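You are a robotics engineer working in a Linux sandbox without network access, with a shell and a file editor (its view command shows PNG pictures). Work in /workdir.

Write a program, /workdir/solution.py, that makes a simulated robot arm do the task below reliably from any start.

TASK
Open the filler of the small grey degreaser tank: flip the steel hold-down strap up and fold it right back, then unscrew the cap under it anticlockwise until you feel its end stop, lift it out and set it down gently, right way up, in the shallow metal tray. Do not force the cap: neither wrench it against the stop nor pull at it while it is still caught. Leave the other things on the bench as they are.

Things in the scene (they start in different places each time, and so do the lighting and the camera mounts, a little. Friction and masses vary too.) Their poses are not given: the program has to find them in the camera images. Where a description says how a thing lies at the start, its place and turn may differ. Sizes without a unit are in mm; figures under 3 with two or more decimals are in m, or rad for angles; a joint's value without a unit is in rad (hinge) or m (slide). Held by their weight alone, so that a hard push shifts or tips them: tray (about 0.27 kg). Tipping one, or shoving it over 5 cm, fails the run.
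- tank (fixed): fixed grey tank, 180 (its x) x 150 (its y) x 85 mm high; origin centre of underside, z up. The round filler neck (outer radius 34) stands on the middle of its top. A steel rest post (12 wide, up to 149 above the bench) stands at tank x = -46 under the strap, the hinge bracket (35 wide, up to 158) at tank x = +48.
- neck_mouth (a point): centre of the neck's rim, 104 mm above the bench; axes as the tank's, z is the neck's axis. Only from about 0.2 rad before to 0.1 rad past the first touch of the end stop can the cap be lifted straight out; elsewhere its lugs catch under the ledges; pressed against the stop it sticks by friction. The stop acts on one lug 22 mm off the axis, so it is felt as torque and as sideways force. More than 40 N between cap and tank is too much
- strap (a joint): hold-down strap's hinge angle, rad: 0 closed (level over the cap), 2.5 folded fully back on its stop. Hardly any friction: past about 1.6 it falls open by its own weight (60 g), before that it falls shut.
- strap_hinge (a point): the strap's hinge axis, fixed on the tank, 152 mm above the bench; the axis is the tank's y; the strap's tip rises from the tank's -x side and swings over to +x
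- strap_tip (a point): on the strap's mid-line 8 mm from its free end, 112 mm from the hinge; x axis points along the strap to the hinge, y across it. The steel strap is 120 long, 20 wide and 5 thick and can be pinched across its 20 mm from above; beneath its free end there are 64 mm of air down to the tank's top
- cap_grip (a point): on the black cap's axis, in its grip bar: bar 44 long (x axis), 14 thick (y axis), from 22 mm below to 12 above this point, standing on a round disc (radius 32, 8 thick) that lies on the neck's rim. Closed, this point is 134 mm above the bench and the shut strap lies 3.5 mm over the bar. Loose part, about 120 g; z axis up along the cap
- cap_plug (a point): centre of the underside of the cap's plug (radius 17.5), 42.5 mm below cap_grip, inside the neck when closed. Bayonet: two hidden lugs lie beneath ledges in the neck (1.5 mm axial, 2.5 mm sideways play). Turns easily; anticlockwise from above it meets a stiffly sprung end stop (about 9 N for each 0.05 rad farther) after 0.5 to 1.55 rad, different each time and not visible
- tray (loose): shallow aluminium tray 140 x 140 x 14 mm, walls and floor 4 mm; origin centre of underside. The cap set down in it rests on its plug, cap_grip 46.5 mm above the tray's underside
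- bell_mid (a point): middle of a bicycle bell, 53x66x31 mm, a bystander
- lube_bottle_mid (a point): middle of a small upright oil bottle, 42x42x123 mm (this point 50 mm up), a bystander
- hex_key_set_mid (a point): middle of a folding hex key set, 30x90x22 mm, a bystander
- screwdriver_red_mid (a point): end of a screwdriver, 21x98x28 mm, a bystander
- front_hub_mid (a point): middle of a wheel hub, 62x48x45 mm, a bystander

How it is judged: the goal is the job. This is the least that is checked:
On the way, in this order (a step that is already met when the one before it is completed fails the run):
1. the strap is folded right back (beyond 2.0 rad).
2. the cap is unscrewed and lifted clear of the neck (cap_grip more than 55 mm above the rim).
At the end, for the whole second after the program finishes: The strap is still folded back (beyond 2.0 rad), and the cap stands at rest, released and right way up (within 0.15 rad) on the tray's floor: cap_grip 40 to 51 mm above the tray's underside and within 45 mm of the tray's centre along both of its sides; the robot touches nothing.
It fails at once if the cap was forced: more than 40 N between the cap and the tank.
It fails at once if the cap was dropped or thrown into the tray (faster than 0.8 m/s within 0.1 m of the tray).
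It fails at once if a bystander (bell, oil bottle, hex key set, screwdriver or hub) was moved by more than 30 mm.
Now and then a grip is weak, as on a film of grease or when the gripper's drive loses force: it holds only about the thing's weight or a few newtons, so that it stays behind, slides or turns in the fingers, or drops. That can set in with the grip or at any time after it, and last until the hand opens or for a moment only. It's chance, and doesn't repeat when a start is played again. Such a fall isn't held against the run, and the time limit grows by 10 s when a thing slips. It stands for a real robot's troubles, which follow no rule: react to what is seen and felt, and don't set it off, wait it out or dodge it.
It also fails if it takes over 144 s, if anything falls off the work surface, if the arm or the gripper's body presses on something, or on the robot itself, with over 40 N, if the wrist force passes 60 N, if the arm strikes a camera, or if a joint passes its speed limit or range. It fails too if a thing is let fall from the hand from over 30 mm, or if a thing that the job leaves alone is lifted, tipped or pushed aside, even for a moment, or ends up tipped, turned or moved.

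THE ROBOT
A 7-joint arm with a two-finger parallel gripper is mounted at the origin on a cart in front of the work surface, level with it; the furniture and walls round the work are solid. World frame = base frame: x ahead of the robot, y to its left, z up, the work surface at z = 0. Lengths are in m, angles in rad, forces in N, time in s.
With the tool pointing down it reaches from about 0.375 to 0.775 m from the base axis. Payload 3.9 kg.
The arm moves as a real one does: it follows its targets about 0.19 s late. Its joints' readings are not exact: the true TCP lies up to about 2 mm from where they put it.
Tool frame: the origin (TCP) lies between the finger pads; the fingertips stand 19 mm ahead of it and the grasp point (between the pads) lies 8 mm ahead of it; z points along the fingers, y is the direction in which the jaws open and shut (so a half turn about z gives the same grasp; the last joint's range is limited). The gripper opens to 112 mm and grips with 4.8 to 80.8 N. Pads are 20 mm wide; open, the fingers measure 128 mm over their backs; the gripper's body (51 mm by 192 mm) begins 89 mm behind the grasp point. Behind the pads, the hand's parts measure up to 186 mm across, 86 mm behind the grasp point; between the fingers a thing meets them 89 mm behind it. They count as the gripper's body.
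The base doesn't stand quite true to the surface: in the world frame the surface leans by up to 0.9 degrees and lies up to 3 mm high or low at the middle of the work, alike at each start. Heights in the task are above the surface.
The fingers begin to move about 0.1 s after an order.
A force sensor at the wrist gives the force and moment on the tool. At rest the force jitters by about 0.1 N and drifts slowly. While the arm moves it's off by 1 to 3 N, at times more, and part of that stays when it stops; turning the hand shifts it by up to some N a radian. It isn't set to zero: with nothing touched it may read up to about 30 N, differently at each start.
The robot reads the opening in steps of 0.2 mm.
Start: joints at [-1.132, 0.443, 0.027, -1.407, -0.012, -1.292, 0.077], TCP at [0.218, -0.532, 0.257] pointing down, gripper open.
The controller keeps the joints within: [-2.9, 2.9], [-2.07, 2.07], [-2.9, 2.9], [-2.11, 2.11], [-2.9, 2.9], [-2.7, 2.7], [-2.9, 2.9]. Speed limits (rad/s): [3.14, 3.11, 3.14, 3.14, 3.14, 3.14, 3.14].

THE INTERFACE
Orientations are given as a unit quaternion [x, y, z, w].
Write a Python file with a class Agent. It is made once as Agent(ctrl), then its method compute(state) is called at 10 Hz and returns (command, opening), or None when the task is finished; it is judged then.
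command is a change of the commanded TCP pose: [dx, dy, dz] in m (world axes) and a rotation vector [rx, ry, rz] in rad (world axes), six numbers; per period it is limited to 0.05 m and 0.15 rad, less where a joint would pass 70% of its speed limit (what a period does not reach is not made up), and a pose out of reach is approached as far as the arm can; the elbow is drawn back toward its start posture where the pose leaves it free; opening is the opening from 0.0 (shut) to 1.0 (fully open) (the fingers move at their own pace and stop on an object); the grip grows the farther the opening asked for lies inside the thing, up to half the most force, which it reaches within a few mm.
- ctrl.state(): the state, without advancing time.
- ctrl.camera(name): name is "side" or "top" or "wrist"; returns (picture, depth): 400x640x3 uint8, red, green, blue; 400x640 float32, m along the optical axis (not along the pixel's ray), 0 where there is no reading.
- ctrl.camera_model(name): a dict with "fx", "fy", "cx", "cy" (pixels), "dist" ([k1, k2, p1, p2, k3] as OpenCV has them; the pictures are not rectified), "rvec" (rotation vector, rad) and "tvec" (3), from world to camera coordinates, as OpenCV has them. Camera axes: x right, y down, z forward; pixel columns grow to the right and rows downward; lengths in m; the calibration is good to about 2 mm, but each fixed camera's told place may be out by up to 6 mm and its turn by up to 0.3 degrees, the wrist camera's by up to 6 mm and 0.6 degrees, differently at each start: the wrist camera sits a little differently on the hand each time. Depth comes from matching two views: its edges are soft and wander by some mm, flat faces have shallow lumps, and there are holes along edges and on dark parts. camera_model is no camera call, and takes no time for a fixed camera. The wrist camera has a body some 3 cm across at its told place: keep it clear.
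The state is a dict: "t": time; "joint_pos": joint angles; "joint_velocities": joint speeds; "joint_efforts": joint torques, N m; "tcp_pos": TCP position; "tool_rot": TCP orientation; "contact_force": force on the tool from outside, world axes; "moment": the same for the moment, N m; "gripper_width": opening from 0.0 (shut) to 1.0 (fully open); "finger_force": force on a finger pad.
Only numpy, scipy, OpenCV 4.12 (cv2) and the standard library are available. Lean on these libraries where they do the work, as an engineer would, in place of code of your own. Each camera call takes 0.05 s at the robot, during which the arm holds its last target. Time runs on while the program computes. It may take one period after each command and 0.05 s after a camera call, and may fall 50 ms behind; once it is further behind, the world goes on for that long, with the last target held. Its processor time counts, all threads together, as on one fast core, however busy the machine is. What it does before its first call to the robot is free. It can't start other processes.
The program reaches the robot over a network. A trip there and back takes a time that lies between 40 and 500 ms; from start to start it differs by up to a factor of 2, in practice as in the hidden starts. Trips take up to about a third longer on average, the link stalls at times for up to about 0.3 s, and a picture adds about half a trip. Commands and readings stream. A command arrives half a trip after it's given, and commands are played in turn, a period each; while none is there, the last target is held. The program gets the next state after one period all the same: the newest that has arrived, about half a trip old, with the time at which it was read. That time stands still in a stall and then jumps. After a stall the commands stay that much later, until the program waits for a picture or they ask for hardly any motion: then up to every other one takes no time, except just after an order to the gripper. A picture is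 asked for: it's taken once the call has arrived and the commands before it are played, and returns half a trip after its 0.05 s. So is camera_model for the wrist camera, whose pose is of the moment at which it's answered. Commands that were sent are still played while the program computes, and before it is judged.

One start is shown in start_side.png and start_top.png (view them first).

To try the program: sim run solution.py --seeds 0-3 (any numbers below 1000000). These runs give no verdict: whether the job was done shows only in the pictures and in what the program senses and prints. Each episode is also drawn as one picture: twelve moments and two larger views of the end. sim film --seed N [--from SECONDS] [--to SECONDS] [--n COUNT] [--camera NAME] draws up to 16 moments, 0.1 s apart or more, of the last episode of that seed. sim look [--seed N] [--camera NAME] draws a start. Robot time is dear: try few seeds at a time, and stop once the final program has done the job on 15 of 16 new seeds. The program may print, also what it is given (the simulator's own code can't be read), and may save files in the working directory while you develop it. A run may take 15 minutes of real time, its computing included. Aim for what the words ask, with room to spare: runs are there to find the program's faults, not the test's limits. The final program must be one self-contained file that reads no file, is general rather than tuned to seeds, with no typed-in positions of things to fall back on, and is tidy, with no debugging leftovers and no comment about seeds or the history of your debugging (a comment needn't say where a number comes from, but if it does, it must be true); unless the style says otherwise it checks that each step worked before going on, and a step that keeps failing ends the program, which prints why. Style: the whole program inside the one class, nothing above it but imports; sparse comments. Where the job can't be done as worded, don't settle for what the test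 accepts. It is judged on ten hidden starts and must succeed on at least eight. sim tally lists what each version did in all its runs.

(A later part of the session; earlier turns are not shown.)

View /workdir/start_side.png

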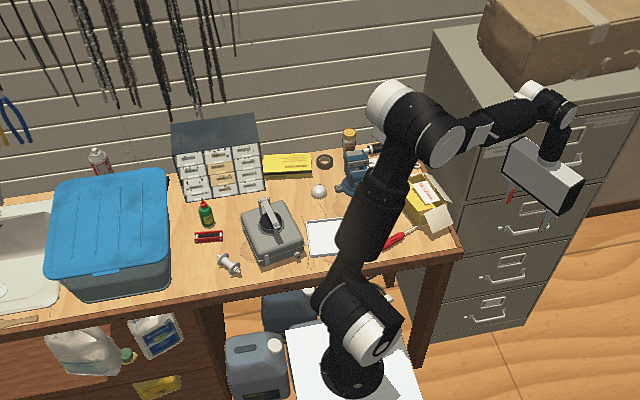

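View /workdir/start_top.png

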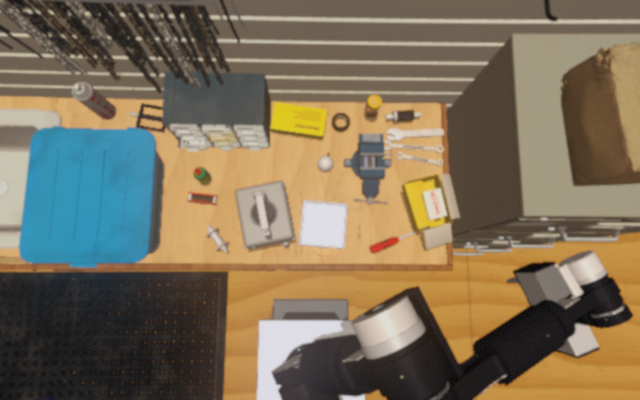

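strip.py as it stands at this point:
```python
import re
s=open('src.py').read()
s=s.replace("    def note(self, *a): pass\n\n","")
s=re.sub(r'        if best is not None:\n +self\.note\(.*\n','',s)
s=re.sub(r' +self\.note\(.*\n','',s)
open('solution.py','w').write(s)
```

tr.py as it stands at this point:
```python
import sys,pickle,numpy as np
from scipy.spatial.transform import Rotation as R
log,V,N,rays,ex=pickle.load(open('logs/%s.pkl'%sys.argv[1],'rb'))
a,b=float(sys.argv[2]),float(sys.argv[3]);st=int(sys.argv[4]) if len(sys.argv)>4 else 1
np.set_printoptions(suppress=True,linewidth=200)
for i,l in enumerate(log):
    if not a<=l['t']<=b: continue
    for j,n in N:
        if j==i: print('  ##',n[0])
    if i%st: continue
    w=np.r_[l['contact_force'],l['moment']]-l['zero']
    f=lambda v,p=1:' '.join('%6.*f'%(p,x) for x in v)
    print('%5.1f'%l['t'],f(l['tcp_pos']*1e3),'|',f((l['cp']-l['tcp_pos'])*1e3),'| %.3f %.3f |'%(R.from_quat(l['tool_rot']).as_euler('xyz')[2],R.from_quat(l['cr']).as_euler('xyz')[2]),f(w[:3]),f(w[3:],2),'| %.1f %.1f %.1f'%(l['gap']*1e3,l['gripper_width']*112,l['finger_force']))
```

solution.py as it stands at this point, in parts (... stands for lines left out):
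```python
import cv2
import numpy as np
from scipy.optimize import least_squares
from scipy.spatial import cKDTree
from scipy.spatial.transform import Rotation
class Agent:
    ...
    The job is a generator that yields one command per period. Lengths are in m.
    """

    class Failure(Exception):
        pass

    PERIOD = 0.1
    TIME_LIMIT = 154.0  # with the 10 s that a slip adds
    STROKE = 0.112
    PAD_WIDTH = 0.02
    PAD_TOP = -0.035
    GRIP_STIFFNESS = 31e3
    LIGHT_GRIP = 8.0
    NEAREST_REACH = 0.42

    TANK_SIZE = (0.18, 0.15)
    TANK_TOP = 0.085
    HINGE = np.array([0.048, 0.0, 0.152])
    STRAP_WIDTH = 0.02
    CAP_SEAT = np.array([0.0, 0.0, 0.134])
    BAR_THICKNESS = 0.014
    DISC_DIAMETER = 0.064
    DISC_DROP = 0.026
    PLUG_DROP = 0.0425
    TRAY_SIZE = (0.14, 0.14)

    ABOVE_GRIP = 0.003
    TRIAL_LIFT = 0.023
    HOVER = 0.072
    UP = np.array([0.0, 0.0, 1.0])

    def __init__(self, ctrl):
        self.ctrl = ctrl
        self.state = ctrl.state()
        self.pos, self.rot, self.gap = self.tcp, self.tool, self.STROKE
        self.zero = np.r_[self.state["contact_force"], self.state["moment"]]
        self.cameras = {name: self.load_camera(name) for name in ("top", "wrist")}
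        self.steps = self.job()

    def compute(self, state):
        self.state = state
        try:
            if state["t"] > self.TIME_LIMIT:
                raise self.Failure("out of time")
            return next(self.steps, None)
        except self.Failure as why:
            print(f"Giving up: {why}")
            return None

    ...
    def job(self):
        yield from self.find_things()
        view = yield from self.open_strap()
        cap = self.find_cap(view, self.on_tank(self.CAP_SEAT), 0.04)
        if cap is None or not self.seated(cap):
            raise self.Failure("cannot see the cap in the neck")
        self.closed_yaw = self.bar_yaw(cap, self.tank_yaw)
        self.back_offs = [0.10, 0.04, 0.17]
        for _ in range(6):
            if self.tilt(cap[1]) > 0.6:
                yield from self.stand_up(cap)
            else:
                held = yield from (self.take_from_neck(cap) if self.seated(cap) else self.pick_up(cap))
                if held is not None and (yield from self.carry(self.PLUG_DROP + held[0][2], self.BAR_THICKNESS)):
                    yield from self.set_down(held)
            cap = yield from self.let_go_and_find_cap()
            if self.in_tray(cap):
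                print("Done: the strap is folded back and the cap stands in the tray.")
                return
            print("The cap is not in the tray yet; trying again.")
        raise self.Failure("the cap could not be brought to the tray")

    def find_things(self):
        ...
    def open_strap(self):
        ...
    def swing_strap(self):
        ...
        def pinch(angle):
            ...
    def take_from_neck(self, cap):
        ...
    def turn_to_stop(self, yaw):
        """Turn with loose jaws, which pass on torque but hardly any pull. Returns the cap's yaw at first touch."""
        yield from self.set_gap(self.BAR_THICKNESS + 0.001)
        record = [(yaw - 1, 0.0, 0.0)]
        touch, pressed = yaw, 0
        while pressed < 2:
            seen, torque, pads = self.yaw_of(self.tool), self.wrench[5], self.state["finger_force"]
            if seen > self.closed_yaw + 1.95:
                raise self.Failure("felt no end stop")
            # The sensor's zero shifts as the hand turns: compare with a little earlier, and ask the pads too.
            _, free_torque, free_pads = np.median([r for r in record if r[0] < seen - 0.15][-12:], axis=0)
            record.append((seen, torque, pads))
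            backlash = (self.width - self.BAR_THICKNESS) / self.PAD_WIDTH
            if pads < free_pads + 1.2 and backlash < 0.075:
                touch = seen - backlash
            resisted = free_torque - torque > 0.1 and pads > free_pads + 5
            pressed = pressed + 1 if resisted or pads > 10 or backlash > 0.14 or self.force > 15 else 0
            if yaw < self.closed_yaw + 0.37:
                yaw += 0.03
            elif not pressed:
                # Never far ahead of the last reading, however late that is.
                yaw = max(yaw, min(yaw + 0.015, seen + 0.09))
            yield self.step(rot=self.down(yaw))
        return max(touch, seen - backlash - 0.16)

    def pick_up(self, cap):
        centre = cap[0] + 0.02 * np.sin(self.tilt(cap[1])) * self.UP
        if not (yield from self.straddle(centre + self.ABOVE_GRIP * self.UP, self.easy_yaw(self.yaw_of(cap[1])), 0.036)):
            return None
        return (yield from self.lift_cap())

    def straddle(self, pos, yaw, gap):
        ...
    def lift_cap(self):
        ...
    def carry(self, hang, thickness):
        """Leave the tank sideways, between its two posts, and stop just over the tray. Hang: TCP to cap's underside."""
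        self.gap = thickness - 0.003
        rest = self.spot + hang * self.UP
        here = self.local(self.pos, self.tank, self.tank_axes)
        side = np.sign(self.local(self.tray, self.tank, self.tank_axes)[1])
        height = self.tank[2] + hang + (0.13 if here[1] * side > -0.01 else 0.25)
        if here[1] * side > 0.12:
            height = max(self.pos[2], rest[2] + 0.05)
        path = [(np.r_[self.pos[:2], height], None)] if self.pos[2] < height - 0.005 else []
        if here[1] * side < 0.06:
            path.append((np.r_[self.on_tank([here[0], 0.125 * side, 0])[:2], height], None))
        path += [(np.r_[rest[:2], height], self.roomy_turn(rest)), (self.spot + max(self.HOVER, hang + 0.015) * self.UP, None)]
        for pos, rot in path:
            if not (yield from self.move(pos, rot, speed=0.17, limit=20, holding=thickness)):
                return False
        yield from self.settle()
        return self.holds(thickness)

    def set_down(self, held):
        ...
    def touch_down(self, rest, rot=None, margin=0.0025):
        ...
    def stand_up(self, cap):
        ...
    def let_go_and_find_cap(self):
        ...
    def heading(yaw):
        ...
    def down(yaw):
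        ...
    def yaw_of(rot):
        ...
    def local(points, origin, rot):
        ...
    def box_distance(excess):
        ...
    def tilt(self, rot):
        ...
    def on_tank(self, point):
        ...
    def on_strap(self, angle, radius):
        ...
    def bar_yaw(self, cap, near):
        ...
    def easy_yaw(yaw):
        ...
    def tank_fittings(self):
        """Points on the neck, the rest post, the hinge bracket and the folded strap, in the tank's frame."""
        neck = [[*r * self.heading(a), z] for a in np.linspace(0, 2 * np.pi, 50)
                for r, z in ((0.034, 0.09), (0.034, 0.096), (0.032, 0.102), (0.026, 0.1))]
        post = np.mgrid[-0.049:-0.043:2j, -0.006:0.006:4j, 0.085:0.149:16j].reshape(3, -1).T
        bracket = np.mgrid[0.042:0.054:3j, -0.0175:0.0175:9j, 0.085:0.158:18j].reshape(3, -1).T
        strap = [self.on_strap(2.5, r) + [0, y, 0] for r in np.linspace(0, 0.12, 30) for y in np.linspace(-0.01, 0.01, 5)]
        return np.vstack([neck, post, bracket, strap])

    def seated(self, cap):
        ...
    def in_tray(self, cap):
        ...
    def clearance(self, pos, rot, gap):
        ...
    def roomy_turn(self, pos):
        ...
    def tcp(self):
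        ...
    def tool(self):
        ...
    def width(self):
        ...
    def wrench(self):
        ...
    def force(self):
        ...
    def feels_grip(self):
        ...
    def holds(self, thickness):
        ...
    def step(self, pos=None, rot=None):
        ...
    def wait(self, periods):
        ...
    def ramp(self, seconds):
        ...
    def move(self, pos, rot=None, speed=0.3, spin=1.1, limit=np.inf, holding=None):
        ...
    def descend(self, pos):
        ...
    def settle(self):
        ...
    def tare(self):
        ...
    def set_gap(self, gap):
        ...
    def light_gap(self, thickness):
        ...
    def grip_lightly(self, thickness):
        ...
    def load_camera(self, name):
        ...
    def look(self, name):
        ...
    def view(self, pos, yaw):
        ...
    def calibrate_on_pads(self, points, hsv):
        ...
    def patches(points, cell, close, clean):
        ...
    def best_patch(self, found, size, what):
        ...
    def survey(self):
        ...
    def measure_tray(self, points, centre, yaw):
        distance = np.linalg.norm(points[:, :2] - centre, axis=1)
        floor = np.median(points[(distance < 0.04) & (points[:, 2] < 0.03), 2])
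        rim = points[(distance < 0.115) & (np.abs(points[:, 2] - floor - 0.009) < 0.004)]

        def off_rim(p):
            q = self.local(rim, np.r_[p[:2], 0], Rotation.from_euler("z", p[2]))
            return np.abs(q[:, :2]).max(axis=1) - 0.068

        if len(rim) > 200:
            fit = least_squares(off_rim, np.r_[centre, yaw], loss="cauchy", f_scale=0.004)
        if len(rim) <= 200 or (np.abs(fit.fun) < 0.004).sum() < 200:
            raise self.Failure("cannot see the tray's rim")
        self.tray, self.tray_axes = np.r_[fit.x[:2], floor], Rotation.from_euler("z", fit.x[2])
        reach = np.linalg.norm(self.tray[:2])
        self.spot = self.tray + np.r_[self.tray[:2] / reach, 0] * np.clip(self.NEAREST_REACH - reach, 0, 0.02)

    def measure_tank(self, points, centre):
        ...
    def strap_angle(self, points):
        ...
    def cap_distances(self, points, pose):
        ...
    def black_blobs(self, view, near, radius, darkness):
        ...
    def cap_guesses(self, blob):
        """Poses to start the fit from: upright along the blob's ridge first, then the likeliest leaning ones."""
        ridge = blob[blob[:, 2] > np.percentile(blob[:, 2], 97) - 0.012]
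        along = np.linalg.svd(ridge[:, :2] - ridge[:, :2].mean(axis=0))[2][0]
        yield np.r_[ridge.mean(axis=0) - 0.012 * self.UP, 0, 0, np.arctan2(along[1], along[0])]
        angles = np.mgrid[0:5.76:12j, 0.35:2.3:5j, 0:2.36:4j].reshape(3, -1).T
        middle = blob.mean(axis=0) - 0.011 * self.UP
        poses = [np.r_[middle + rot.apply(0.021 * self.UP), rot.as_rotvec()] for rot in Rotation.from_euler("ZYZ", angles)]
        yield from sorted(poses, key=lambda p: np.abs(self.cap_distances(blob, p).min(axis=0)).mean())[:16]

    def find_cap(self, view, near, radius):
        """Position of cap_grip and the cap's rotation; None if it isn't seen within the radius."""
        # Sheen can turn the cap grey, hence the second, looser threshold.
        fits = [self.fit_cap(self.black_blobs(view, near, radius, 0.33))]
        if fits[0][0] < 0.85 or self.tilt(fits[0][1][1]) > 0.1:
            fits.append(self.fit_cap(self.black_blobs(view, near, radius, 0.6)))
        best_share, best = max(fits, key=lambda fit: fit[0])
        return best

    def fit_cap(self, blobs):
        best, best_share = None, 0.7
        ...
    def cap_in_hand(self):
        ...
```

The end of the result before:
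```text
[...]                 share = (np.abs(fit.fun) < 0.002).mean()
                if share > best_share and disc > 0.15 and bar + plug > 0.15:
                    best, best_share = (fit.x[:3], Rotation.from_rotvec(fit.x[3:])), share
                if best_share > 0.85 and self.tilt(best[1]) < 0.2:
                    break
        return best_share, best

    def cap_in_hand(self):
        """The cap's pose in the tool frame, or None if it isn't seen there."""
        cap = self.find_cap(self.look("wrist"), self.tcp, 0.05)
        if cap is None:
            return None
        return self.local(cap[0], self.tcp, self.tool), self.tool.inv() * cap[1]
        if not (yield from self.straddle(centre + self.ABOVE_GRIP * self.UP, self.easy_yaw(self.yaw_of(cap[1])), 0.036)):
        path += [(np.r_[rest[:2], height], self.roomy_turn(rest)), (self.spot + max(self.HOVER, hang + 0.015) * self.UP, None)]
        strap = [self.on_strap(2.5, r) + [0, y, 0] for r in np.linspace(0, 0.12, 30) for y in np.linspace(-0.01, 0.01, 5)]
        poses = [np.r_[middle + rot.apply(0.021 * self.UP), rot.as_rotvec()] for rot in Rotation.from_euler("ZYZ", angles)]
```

```bash
cd /workdir; python3 - <<'E'
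s=open('src.py').read()
def rep(a,b):
    global s
    assert s.count(a)==1,(a,s.count(a)); s=s.replace(a,b)
rep('''            if state["t"] > self.TIME_LIMIT:
                raise self.Failure("out of time")
''','')
rep("    TIME_LIMIT = 154.0  # with the 10 s that a slip adds\n","")
rep("if seen > self.closed_yaw + 1.95:","if seen > self.closed_yaw + 1.95 or len(record) > 400:")
rep('''        if not (yield from self.straddle(centre + self.ABOVE_GRIP * self.UP, self.easy_yaw(self.yaw_of(cap[1])), 0.036)):''',
'''        yaw = self.easy_yaw(self.yaw_of(cap[1]))
        if not (yield from self.straddle(centre + self.ABOVE_GRIP * self.UP, yaw, 0.036)):''')
rep('''        path += [(np.r_[rest[:2], height], self.roomy_turn(rest)), (self.spot + max(self.HOVER, hang + 0.015) * self.UP, None)]
''','''        path.append((np.r_[rest[:2], height], self.roomy_turn(rest)))
        path.append((self.spot + max(self.HOVER, hang + 0.015) * self.UP, None))
''')
rep("(0.13 if here","(0.135 if here")
rep("for r in np.linspace(0, 0.12, 30) for y in np.linspace(-0.01, 0.01, 5)]","for r in np.linspace(0, 0.12, 30) for y in (-0.01, 0, 0.01)]")
rep('''        poses = [np.r_[middle + rot.apply(0.021 * self.UP), rot.as_rotvec()] for rot in Rotation.from_euler("ZYZ", angles)]
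''','''        rots = Rotation.from_euler("ZYZ", angles)
        poses = np.c_[middle + rots.apply(0.021 * self.UP), rots.as_rotvec()]
''')
rep("    PAD_TOP = -0.035\n","    PAD_TOP = -0.035  # the pads' rear edge, along the tool's z\n")
rep("    GRIP_STIFFNESS = 31e3\n","    GRIP_STIFFNESS = 31e3  # N per m that the opening asked for lies inside the thing\n")
rep("    HOVER = 0.072\n","    HOVER = 0.072  # TCP above the tray's floor: the fingertips are then about level with a standing cap's top\n")
rep('''        if len(rim) > 200:
            fit = least_squares(off_rim, np.r_[centre, yaw], loss="cauchy", f_scale=0.004)
        if len(rim) <= 200 or (np''','''        fit = least_squares(off_rim, np.r_[centre, yaw], loss="cauchy", f_scale=0.004) if len(rim) else None
        if fit is None or (np''')
rep("        self.cameras = {name","        self.back_offs = [0.10, 0.04, 0.17]  # rad short of the end stop at which to lift, tried in turn\n        self.cameras = {name")
rep("        self.back_offs = [0.10, 0.04, 0.17]\n","")
rep('''        best_share, best = max(fits, key=lambda fit: fit[0])
        if best is not None:
            self.note("cap", self.local(best[0], self.tank, self.tank_axes), self.yaw_of(best[1]) - self.tank_yaw, self.tilt(best[1]), best[1].apply(self.UP), best_share)
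        return best
''','''        self.note("cap", *[(round(f, 2), self.local(c[0], self.tank, self.tank_axes).round(4).tolist(), round(self.tilt(c[1]), 3)) for f, c in fits if c])
        return max(fits, key=lambda fit: fit[0])[1]
''')
open('src.py','w').write(s)
s=open('inj.txt').read()
s=s.replace("        if s._open>0:","""        if 'lift' in f and s._ph=='lift' and f['lift'] and s._lifts<s._nl:
            s._lifts=s._nl; s._open=f['lift'].pop(0); s._w=.0144; print('INJECT lift')
        if s._open>0:""").replace("s._ph=''","s._ph=''; s._lifts=s._nl=0").replace("        if a[0]=='turn'","        s._nl+=a[0]=='lift'\n        if a[0]=='turn'")
open('inj.txt','w').write(s)
E
python3 strip.py; awk 'length>120' solution.py; . ./inj.sh; inj 10 "dict(lift=[40,16])"; inj 11 "dict(edge=0.073,x=-0.02)"
```

```text
seed 10: ran (101.14 s, 0.47 s of it while the program computed)
  peaks (forces smoothed over 0.04 s; joint_speed as a share of its limit): {'wrist_N': 18.53, 'joint_speed': 0.29}
  printed:
    13.8 arc 0.02 7.6467
    20.0 release
    23.8 strap angle 2.4237
    23.8 cap (np.float64(1.0), [-0.0024, 0.0004, 0.1342], np.float64(0.01))
    28.4 turn
    36.0 stop 1.0919 0.9286 0.1435 9.5055 0.0152 [ -1.3704 -10.5494   8.9763  -2.4772   0.0621   0.3518]
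    40.2 lift 0.014 11.3744
    INJECT lift
    44.1 cap (np.float64(1.0), [-0.0023, -0.0012, 0.1342], np.float64(0.006))
    44.1 held [-1.7495 -0.2319 26.0913] 0.0
    The cap is slipping; putting it back for a fresh grip.
    47.2 cap (np.float64(0.99), [-0.0024, -0.0011, 0.1342], np.float64(0.007))
    The cap is not in the tray yet; trying again.
    52.5 turn
    56.2 stop 1.1905 0.9852 0.1566 11.0228 0.0152 [-0.871  -7.8404  4.8314 -1.8819  0.1949 -0.0986]
    60.6 lift 0.014 12.0024
    INJECT lift
    64.3 cap (np.float64(0.98), [-0.0027, -0.0031, 0.1459], np.float64(0.009))
    64.3 held [-2.8768  0.1261 14.4571] 8.6316
    The cap is slipping; putting it back for a fresh grip.
    69.2 cap (np.float64(1.0), [-0.0028, -0.0025, 0.1342], np.float64(0.008))
    The cap is not in the tray yet; trying again.
    73.8 turn
    76.7 stop 1.184 1.0384 0.216 11.8364 0.0152 [ 0.8048 -5.0791  0.7043 -1.2517 -0.1966 -0.2197]
    80.9 lift 0.014 11.8828
    84.6 cap (np.float64(1.0), [-0.0029, -0.003, 0.1569], np.float64(0.048))
    84.6 held [-2.2503 -0.5002  3.4401] 8.7838
    84.6 carry
    84.6 room 0.03 0.035 -0.3524
    90.3 cap (np.float64(0.99), [0.0908, -0.2044, 0.0733], np.float64(0.038))
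    90.3 held [-1.9671  0.121   3.3852] 40.3997
    90.6 set down [ 0.4764 -0.0632  0.0518]
    94.8 touch [ 0.0004 -0.0003  0.0008] [ 0.1945  0.8203  8.5509  0.1715  0.0956 -0.0103]
    99.6 cap (np.float64(0.98), [0.0932, -0.2017, 0.048], np.float64(0.006))
    Done: the strap is folded back and the cap stands in the tray.
    tag 92951
seed 10 drawn, picture: /workdir/pics/film_16_10.png
1 run
seed 11: stopped at 154.01 s: out of time (154.01 s, 4.08 s of it while the program computed)
  peaks (forces smoothed over 0.04 s; joint_speed as a share of its limit): {'wrist_N': 27.03, 'joint_speed': 0.29}
  printed:
    13.2 arc 0.02 7.7325
    19.5 release
    22.9 strap angle 2.4279
    22.9 cap (np.float64(1.0), [-0.0018, 0.0006, 0.1343], np.float64(0.018))
    27.9 turn
    38.9 stop 1.6665 1.5012 0.2007 6.411 0.0152 [ 2.0214 -6.3735  3.7001 -1.5831 -0.5109 -0.1647]
    42.9 lift 0.014 11.9601
    46.5 cap (np.float64(0.99), [-0.0016, -0.0007, 0.157], np.float64(0.015))
    46.5 held [-0.8622 -0.7362  3.3755] 8.9048
    INJECT edge
    51.8 cap (np.float64(0.94), [-0.0054, -0.1527, 0.0134], np.float64(2.198)) (np.float64(0.94), [-0.0054, -0.1527, 0.0135], np.float64(2.198))
    55.1 cap (np.float64(0.93), [-0.0041, -0.1533, 0.0129], np.float64(2.194)) (np.float64(0.94), [-0.0043, -0.1533, 0.013], np.float64(2.197))
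    The cap is not in the tray yet; trying again.
    The cap has toppled; standing it up.
    64.1 rim 0.063 40.3999
    64.1 carry
    64.1 room 0.035 0.035 0.0
    68.4 set down [ 0.4117 -0.0942  0.0448]
    74.1 touch [ 0.0002 -0.0003 -0.0001] [-0.2831  0.2759  3.8509  0.1638  0.0586 -0.0048]
    76.8 roll 12.1813
    88.6 cap (np.float64(0.94), [0.0357, -0.279, 0.0171], np.float64(2.201)) (np.float64(0.95), [0.0361, -0.2791, 0.017], np.float64(2.206))
    The cap is not in the tray yet; trying again.
    The cap has toppled; standing it up.
    96.8 rim 0.063 40.3993
    96.8 carry
    96.8 room 0.035 0.035 0.0
    100.1 set down [ 0.412  -0.0948  0.0447]
    102.1 touch [ 0.0003 -0.0006  0.0049] [ 1.2745  0.5896  6.8701  0.0589 -0.1944  0.002 ]
    104.8 roll 12.1855
    116.4 cap (np.float64(0.94), [0.0387, -0.2755, 0.0179], np.float64(2.206)) (np.float64(0.95), [0.0383, -0.2755, 0.0179], np.float64(2.197))
    The cap is not in the tray yet; trying again.
    The cap has toppled; standing it up.
    123.9 rim 0.063 40.4
    123.9 carry
    123.9 room 0.035 0.035 0.0
    127.3 set down [ 0.4122 -0.0949  0.0448]
    129.3 touch [ 0.0003 -0.0007  0.005 ] [ 0.986   0.4579  6.3377 -0.0004 -0.2337  0.0183]
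    131.9 roll 12.1829
    tag 23502
    143.4 cap (np.float64(0.96), [0.0385, -0.276, 0.0178], np.float64(2.194)) (np.float64(0.94), [0.0385, -0.276, 0.0178], np.float64(2.192))
    The cap is not in the tray yet; trying again.
    The cap has toppled; standing it up.
    150.9 rim 0.063 40.4002
    150.9 carry
    150.9 room 0.035 0.035 0.0
seed 11 drawn, picture: /workdir/pics/film_17_11.png
1 run
```

```bash
cd /workdir; python3 tr.py 23502 74 86 3; sim film --seed 11 --from 75 --to 88 --n 12 --camera wrist; python3 tr.py 92951 26 37 3;  python3 tr.py 92951 52 58 2
```

View /workdir/pics/part_0_11.png

```text
  ## touch
 74.1  411.9  -94.5   44.7 |   -0.2    0.3   -1.6 | 0.630 0.630 |   -0.3    0.3    3.9   0.16   0.06  -0.00 | 62.8 63.3 24.9
 74.4  412.0  -94.5   44.4 |   -0.3    0.2   -1.3 | 0.630 0.630 |   -1.0    1.1    9.6   0.41   0.20  -0.02 | 62.8 63.3 24.9
 74.7  412.0  -94.4   44.3 |   -0.3    0.2   -1.2 | 0.630 0.630 |   -1.5    1.3   11.9   0.50   0.28   0.00 | 62.8 63.3 22.6
 75.0  412.0  -94.4   44.3 |   -0.4    0.2   -1.2 | 0.630 0.630 |   -1.5    1.3   11.9   0.49   0.28  -0.02 | 63.1 63.3 22.6
 75.3  412.0  -94.4   44.3 |   -0.4    0.2   -1.2 | 0.630 0.630 |   -1.5    1.4   12.0   0.49   0.29  -0.01 | 63.1 63.3 22.6
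 75.6  412.0  -94.4   44.3 |   -0.4    0.2   -1.2 | 0.630 0.630 |   -1.5    1.2   11.7   0.47   0.26   0.00 | 63.1 63.5 14.4
 75.9  412.0  -94.4   44.3 |   -0.4    0.2   -1.2 | 0.630 0.630 |   -1.4    1.3   11.6   0.47   0.27  -0.00 | 63.2 63.5 14.3
 76.2  412.0  -94.4   44.3 |   -0.4    0.2   -1.2 | 0.630 0.630 |   -1.4    1.3   11.6   0.48   0.25  -0.01 | 63.2 63.5 14.3
 76.5  412.0  -94.4   44.3 |   -0.3    0.2   -1.2 | 0.630 0.630 |   -1.4    1.2   11.4   0.47   0.26  -0.02 | 63.2 63.5 12.2
  ## roll
 76.8  412.0  -94.4   44.3 |    0.3    0.7   -1.1 | 0.630 0.630 |   -1.5    1.2   11.5   0.49   0.26  -0.01 | 63.2 63.5 12.2
 77.1  412.0  -94.4   44.3 |    2.4    2.2    0.5 | 0.630 0.630 |   -1.4    1.3   11.5   0.47   0.27  -0.02 | 63.2 63.5 12.2
 77.4  412.0  -94.4   44.3 |    4.6    3.8    1.9 | 0.630 0.630 |   -1.4    1.3   11.5   0.47   0.25  -0.00 | 63.2 63.5 12.2
 77.7  412.1  -94.4   44.3 |    6.8    5.5    3.1 | 0.627 0.630 |   -1.2    0.7   11.1   0.33   0.23   0.05 | 63.2 63.5 12.2
 78.0  415.3  -92.4   46.2 |    5.9    5.1    1.4 | 0.625 0.630 |   -0.1   -0.5   -0.3  -0.00   0.01  -0.01 | 63.2 63.5 12.2
 78.3  418.5  -89.4   47.5 |    5.0    3.7    0.0 | 0.629 0.630 |   -0.4   -0.6    0.4  -0.03   0.01   0.00 | 63.2 63.5 12.2
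 78.6  421.1  -87.5   48.1 |    4.7    3.6   -0.9 | 0.630 0.630 |   -0.7   -0.6    0.1   0.01   0.01   0.02 | 63.2 63.5 12.2
 78.9  423.4  -86.0   48.2 |    4.6    3.7   -1.5 | 0.630 0.630 |   -0.7   -0.1    0.5  -0.01   0.01   0.02 | 63.2 63.5 12.2
 79.2  425.8  -84.3   47.9 |    4.6    3.8   -1.4 | 0.630 0.630 |   -0.3   -0.3   -0.1  -0.00   0.01   0.01 | 63.2 63.5 12.2
 79.5  428.1  -82.6   47.4 |    4.6    3.8   -1.2 | 0.630 0.630 |   -0.5   -0.5    0.1   0.01   0.02   0.00 | 63.2 63.5 12.2
 79.8  430.4  -80.9   47.1 |    4.6    3.8   -1.7 | 0.630 0.630 |    0.0   -0.3    0.3   0.01   0.02   0.00 | 63.2 63.5 12.2
 80.1  432.8  -79.2   46.8 |    4.5    3.7   -2.2 | 0.630 0.630 |   -0.2   -0.5    0.6  -0.00   0.01  -0.00 | 63.2 63.5 12.2
 80.4  434.9  -77.6   46.2 |    4.6    3.7   -2.7 | 0.630 0.630 |   -0.5   -0.3    0.0   0.00  -0.00   0.00 | 63.2 63.5 12.2
 80.7  437.3  -75.9   45.3 |    4.4    3.6   -3.2 | 0.630 0.630 |   -0.3   -0.1    0.1  -0.00   0.01   0.00 | 63.2 63.5 12.2
 81.0  439.5  -74.7   44.5 |    4.3    3.9   -3.8 | 0.630 0.630 |   -2.1   -0.5    7.9  -0.11   0.38   0.02 | 63.2 63.5 12.2
 81.3  441.5  -73.8   44.1 |    4.2    4.4   -4.5 | 0.630 0.630 |   -5.0   -2.4   23.1  -0.32   1.15   0.02 | 63.2 63.5 12.2
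 81.6  443.4  -72.9   43.4 |    4.2    4.9   -5.1 | 0.629 0.630 |   -5.4   -3.5   25.9  -0.63   1.07   0.00 | 63.2 63.5 12.2
 81.9  445.5  -71.6   42.3 |    3.8    4.8   -5.1 | 0.629 0.630 |   -4.9   -3.9   28.0  -0.80   1.06  -0.02 | 63.2 63.5 12.2
 82.2  447.1  -70.3   41.1 |    3.9    4.7   -3.8 | 0.629 0.630 |   -4.9   -3.8   25.8  -0.87   0.92   0.02 | 63.2 63.5 12.3
 82.5  448.6  -69.0   40.0 |    4.0    4.7   -3.0 | 0.629 0.630 |   -5.3   -3.3   26.6  -0.64   1.16   0.02 | 63.2 63.5 12.2
 82.8  451.0  -67.7   40.0 |    3.3    4.5   -3.3 | 0.629 0.630 |   -5.9   -2.7   28.4  -0.55   1.26   0.02 | 63.2 63.5 12.2
 83.1  453.0  -66.5   39.7 |    2.8    4.5   -3.6 | 0.629 0.630 |   -6.1   -2.9   27.5  -0.55   1.23   0.01 | 63.2 63.5 12.2
 83.4  454.7  -65.4   39.4 |    2.6    4.5   -4.0 | 0.629 0.630 |   -5.1   -3.4   26.9  -0.68   1.11  -0.01 | 63.2 63.5 12.2
 83.7  456.3  -64.4   38.9 |    2.4    4.5   -4.4 | 0.629 0.630 |   -5.1   -3.5   27.0  -0.71   1.08   0.00 | 63.2 63.5 12.2
 84.0  457.9  -63.2   38.1 |    0.8    3.3   -3.7 | 0.629 0.630 |   -5.3   -3.8   26.5  -0.72   1.05   0.01 | 63.2 63.5 12.2
 84.3  459.1  -62.3   37.4 |   -0.4    2.4   -2.9 | 0.629 0.630 |   -5.3   -3.2   27.7  -0.70   1.14   0.01 | 63.2 63.5 12.2
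 84.6  459.2  -62.3   37.3 |   -0.5    2.4   -2.8 | 0.629 0.630 |   -5.3   -3.6   27.7  -0.73   1.14   0.02 | 75.5 63.5 12.2
 84.9  459.2  -61.6   36.8 |   -0.5    1.7   -2.3 | 0.630 0.630 |   -0.1   -0.9    2.0  -0.07  -0.01   0.00 | 75.5 66.1 0.0
 85.2  459.0  -60.2   35.4 |   -0.3    0.3   17.4 | 0.632 0.630 |   -0.3   -0.2    2.0   0.01  -0.00   0.00 | 75.5 75.4 0.0
 85.5  459.6  -60.2   35.4 |   -0.9    0.3   60.9 | 0.632 0.630 |   -0.6   -0.2    1.8   0.01   0.01   0.01 | 75.5 75.4 0.0
 85.8  456.4  -57.0   50.0 |    2.3   -2.9   98.3 | 0.633 0.630 |    0.0    0.0    1.4   0.02  -0.01   0.01 | 75.5 75.4 0.0
picture: /workdir/pics/part_1_11.png
 26.1  442.3  157.2  187.8 |   -0.2    0.3  -39.9 | -0.286 -0.286 |    0.1   -0.2   -0.4   0.01  -0.00   0.01 | 36.0 35.9 0.0
 26.5  442.2  157.1  167.5 |   -0.1    0.3  -29.0 | -0.286 -0.286 |   -0.8   -0.3   -0.1  -0.00  -0.00   0.02 | 36.0 35.9 0.0
 26.7  442.2  157.1  153.4 |   -0.1    0.3  -15.7 | -0.286 -0.286 |   -0.1   -0.1   -0.0  -0.00  -0.01  -0.01 | 36.0 35.9 0.0
 27.1  442.1  157.1  141.9 |   -0.0    0.4   -4.2 | -0.286 -0.286 |   -0.4   -0.4   -0.1  -0.00  -0.02   0.00 | 36.0 35.9 0.0
 27.3  442.2  157.1  138.6 |   -0.1    0.3   -0.9 | -0.286 -0.286 |   -0.1   -0.0   -0.1  -0.01  -0.01   0.01 | 36.0 35.9 0.0
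 27.6  442.2  157.1  138.4 |   -0.0    0.3   -0.7 | -0.286 -0.286 |   -0.2    0.0   -0.1  -0.00  -0.02   0.00 | 36.0 35.9 0.0
 27.9  442.0  157.0  138.3 |    0.1    0.4   -0.5 | -0.286 -0.286 |    0.1   -0.1   -0.1   0.00  -0.00  -0.00 | 15.0 35.9 0.0
 28.2  441.9  157.0  138.2 |    0.2    0.5   -0.5 | -0.286 -0.286 |    0.1   -0.0    0.1   0.00   0.02   0.01 | 15.0 34.5 0.0
  ## turn
 28.5  441.8  156.9  138.1 |    0.3    0.5   -0.4 | -0.286 -0.226 |    0.0   -0.1    0.3  -0.01   0.05   0.01 | 15.0 15.2 0.3
 28.8  441.7  156.9  138.1 |    0.4    0.6   -0.4 | -0.286 -0.136 |    0.5    0.0    0.9   0.01  -0.05  -0.00 | 15.0 15.0 1.0
 29.1  441.5  158.1  137.9 |    0.6   -0.7   -0.2 | -0.239 -0.046 |   -0.0   -0.3    0.2  -0.08   0.00   0.02 | 15.0 15.0 0.1
 29.4  441.9  157.8  136.3 |    0.2   -0.3    1.4 | -0.149 0.044 |    0.5    0.3   -0.7   0.03  -0.06   0.06 | 15.0 15.0 0.2
 29.8  442.0  157.0  137.9 |    0.1    0.4   -0.1 | -0.060 0.104 |   -0.7   -0.8   -0.8  -0.06  -0.07   0.11 | 15.0 15.0 0.3
 30.1  442.3  157.1  138.3 |   -0.1    0.3   -0.6 | 0.031 0.119 |   -0.1   -0.2   -0.1  -0.08  -0.09   0.15 | 15.0 15.0 0.2
 30.3  442.2  157.1  138.4 |   -0.1    0.3   -0.7 | 0.096 0.164 |    0.3   -0.3   -0.9  -0.08  -0.09   0.19 | 15.0 15.0 0.2
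 30.7  442.2  157.2  138.4 |   -0.1    0.3   -0.7 | 0.118 0.208 |   -0.2    0.1   -0.7  -0.11  -0.10   0.20 | 15.0 15.0 0.2
 30.9  442.4  156.5  138.5 |   -0.2    0.9   -0.7 | 0.157 0.247 |   -0.0    0.1   -0.2  -0.11  -0.10   0.23 | 15.0 15.0 0.2
 31.2  442.4  156.5  138.4 |   -0.2    0.9   -0.7 | 0.197 0.287 |    0.1   -0.0   -0.6  -0.12  -0.12   0.26 | 15.0 15.0 0.2
 31.6  442.3  156.5  138.4 |   -0.2    0.9   -0.7 | 0.240 0.330 |   -0.5   -0.4   -0.5  -0.11  -0.15   0.27 | 15.0 15.0 0.2
 31.9  442.3  157.1  138.4 |   -0.1    0.4   -0.7 | 0.282 0.372 |    0.5    0.0   -0.0  -0.17  -0.17   0.32 | 15.0 15.0 0.1
 32.1  442.0  158.4  138.3 |    0.2   -1.0   -0.6 | 0.326 0.407 |    0.4   -0.3    0.5  -0.18  -0.19   0.34 | 15.0 15.0 0.4
 32.4  441.8  157.6  138.0 |    0.3   -0.1   -0.3 | 0.363 0.452 |   -0.6   -0.2   -0.0  -0.09  -0.18   0.34 | 15.0 15.0 0.1
 32.7  442.0  157.3  138.3 |    0.1    0.1   -0.6 | 0.391 0.481 |   -0.1   -0.0   -0.4  -0.16  -0.18   0.37 | 15.0 15.0 0.2
 33.0  442.3  156.9  138.5 |   -0.2    0.5   -0.8 | 0.442 0.526 |    0.1   -0.2   -0.3  -0.17  -0.22   0.40 | 15.0 15.0 0.2
 33.3  442.3  157.1  138.5 |   -0.2    0.3   -0.8 | 0.474 0.564 |   -0.5    0.1    0.3  -0.16  -0.23   0.41 | 15.0 15.0 0.3
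 33.6  442.3  157.1  138.5 |   -0.2    0.3   -0.8 | 0.510 0.600 |    0.6   -0.3    0.1  -0.16  -0.22   0.46 | 15.0 15.0 0.3
 34.0  442.3  157.1  138.5 |   -0.2    0.3   -0.8 | 0.553 0.643 |    0.3   -0.4    0.2  -0.16  -0.24   0.49 | 15.0 15.0 0.3
 34.2  442.3  157.1  138.5 |   -0.2    0.3   -0.8 | 0.588 0.678 |    0.1   -0.5    0.5  -0.15  -0.27   0.51 | 15.0 15.0 0.3
 34.6  442.3  157.1  138.4 |   -0.2    0.4   -0.7 | 0.630 0.720 |    0.3   -0.5    1.0  -0.17  -0.32   0.54 | 15.0 15.0 0.7
 34.9  442.3  157.1  138.4 |   -0.1    0.4   -0.6 | 0.667 0.757 |    0.3   -0.5    1.4  -0.20  -0.29   0.54 | 15.0 15.0 0.8
 35.2  442.3  157.0  138.4 |   -0.1    0.5   -0.6 | 0.706 0.796 |   -0.2   -3.2    2.5  -0.78  -0.30   0.50 | 15.0 15.0 2.7
 35.4  442.4  156.5  138.4 |   -0.2    1.0   -0.6 | 0.742 0.832 |   -1.7   -5.0    4.3  -1.21   0.06   0.45 | 15.0 15.0 4.7
 35.8  442.4  156.1  138.4 |   -0.3    1.3   -0.7 | 0.781 0.871 |   -1.4   -7.6    6.4  -1.87   0.06   0.45 | 15.0 15.2 7.5
  ## stop
 36.0  442.4  155.8  138.4 |   -0.2    1.7   -0.7 | 0.818 0.863 |   -1.4  -10.5    9.0  -2.48   0.06   0.35 | 15.0 15.2 10.4
 36.4  442.3  155.5  138.4 |   -0.1    2.0   -0.7 | 0.854 0.772 |   -1.3  -13.2   11.0  -3.06  -0.07   0.29 | 15.0 15.2 13.0
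 36.6  442.3  154.9  138.4 |   -0.2    2.5   -0.7 | 0.866 0.641 |   -2.8   -7.3    7.0  -1.69   0.30   0.47 | 15.0 15.2 7.5
 37.0  441.0  155.6  139.2 |    1.1    1.8   -1.4 | 0.806 0.550 |   -0.4   -1.5   -0.7  -0.46  -0.27   0.63 | 15.0 15.0 1.8
 52.2  442.0  156.4  138.3 |   -0.1    0.2   -0.6 | 0.487 0.487 |    0.2    0.0    0.1  -0.00   0.00   0.00 | 15.0 34.5 0.0
 52.4  442.0  156.4  138.3 |   -0.0    0.2   -0.6 | 0.487 0.487 |    0.1    0.0    0.2  -0.00   0.01   0.01 | 15.0 16.9 0.0
  ## turn
 52.6  442.0  156.5  138.3 |   -0.0    0.2   -0.6 | 0.487 0.517 |   -0.0    0.2    0.3   0.05   0.03  -0.00 | 15.0 15.0 0.2
 52.8  442.0  156.5  138.3 |   -0.0    0.2   -0.6 | 0.487 0.547 |    0.0    0.2    0.3   0.04   0.02   0.00 | 15.0 15.0 0.2
 53.0  442.0  156.5  138.3 |   -0.0    0.2   -0.6 | 0.490 0.577 |    0.3    0.1    0.0   0.05  -0.00   0.01 | 15.0 15.0 0.1
 53.2  441.7  156.3  138.0 |    0.2    0.4   -0.4 | 0.510 0.600 |    0.3    0.5    0.2  -0.01  -0.01   0.01 | 15.0 15.0 0.0
 53.4  441.2  156.8  137.3 |    0.8   -0.2    0.4 | 0.537 0.627 |    0.0   -0.2    0.2  -0.00  -0.01   0.03 | 15.0 15.0 0.0
 53.6  441.5  156.4  136.7 |    0.5    0.2    0.9 | 0.568 0.657 |   -0.3    0.3    0.7   0.02   0.02   0.04 | 15.0 15.0 0.1
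 53.8  441.5  156.2  136.5 |    0.4    0.5    1.2 | 0.594 0.684 |    0.3    0.6   -1.1   0.01  -0.05   0.07 | 15.0 15.0 0.2
 54.0  441.8  156.2  137.6 |    0.2    0.4    0.1 | 0.619 0.709 |   -0.2    0.4   -0.5  -0.02  -0.04   0.09 | 15.0 15.0 0.2
 54.2  441.9  156.3  138.2 |   -0.0    0.4   -0.5 | 0.648 0.738 |    0.5    0.3   -0.6  -0.02  -0.07   0.11 | 15.0 15.0 0.3
 54.4  442.0  156.3  138.3 |   -0.0    0.3   -0.6 | 0.679 0.768 |   -0.2    0.2   -0.2  -0.04  -0.07   0.10 | 15.0 15.0 0.2
 54.6  441.9  156.3  138.3 |    0.0    0.4   -0.6 | 0.705 0.795 |    0.2   -0.2   -0.3  -0.02  -0.07   0.13 | 15.0 15.0 0.2
 54.8  442.0  156.4  138.3 |   -0.1    0.3   -0.6 | 0.730 0.820 |    0.1    0.4   -0.2  -0.03  -0.06   0.13 | 15.0 15.0 0.2
 55.0  442.1  156.1  138.3 |   -0.2    0.6   -0.6 | 0.761 0.850 |    0.1   -1.3    0.5  -0.35  -0.02   0.14 | 15.0 15.0 1.4
 55.2  442.1  155.7  138.3 |   -0.2    0.9   -0.7 | 0.785 0.875 |   -0.3   -3.9    0.8  -0.71   0.03   0.12 | 15.0 15.0 2.9
 55.4  442.2  155.4  138.4 |   -0.2    1.2   -0.7 | 0.814 0.904 |   -0.5   -5.3    2.1  -1.31   0.11   0.04 | 15.0 15.2 5.4
 55.6  442.2  155.0  138.4 |   -0.2    1.7   -0.7 | 0.842 0.928 |   -0.9   -7.1    3.4  -1.59   0.22   0.03 | 15.0 15.2 6.7
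 55.8  442.3  154.8  138.5 |   -0.4    1.9   -0.8 | 0.870 0.958 |   -0.6   -7.2    4.3  -1.73  -0.04   0.02 | 15.0 15.2 7.6
 56.0  442.4  154.6  138.6 |   -0.5    2.1   -0.9 | 0.896 0.970 |   -1.6   -8.3    4.9  -1.89   0.32  -0.03 | 15.0 15.2 10.0
  ## stop
 56.2  442.3  154.4  138.6 |   -0.4    2.2   -0.9 | 0.919 0.963 |   -0.9   -7.8    4.8  -1.88   0.19  -0.10 | 15.0 15.2 12.6
 56.4  442.4  154.4  138.6 |   -0.4    2.3   -0.9 | 0.949 0.920 |   -0.6   -8.1    3.6  -1.91   0.08  -0.18 | 15.0 15.5 17.3
 56.6  442.4  154.4  138.6 |   -0.4    2.3   -0.9 | 0.964 0.847 |   -1.3   -8.1    4.6  -1.98   0.26  -0.23 | 15.0 15.5 18.4
 56.8  442.4  154.3  138.6 |   -0.4    2.3   -0.9 | 0.965 0.763 |   -1.5   -8.3    4.6  -2.03   0.26  -0.24 | 15.0 15.5 18.9
 57.0  442.3  154.2  138.8 |   -0.3    2.5   -1.1 | 0.930 0.683 |    5.0   -2.9   -4.5  -0.65  -1.22   0.09 | 15.0 15.2 9.3
 57.2  442.0  155.4  140.0 |   -0.1    1.3   -2.3 | 0.867 0.623 |    1.8   -1.9   -2.4  -0.66  -0.41   0.13 | 15.0 15.2 5.7
 57.4  442.0  156.4  140.0 |   -0.0    0.2   -2.3 | 0.799 0.599 |    0.7   -0.4   -1.3  -0.25  -0.13   0.19 | 15.0 15.0 2.0
 57.6  442.2  157.2  140.1 |   -0.2   -0.5   -2.4 | 0.715 0.599 |    0.9    0.1    0.9  -0.01  -0.07   0.16 | 15.0 15.0 0.0
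 57.8  442.6  157.3  140.0 |   -0.6   -0.6   -2.3 | 0.646 0.599 |   -0.1    0.6    1.6   0.01   0.01   0.12 | 15.0 15.0 0.5
 58.0  442.4  156.7  139.0 |   -0.5   -0.0   -1.3 | 0.608 0.599 |    0.3    0.2    1.4  -0.00  -0.08   0.08 | 15.0 15.0 0.6
```

```text
The path /workdir/pics/part_0_11.png does not exist. Please provide a valid path.
```

View /workdir/pics/part_1_11.png

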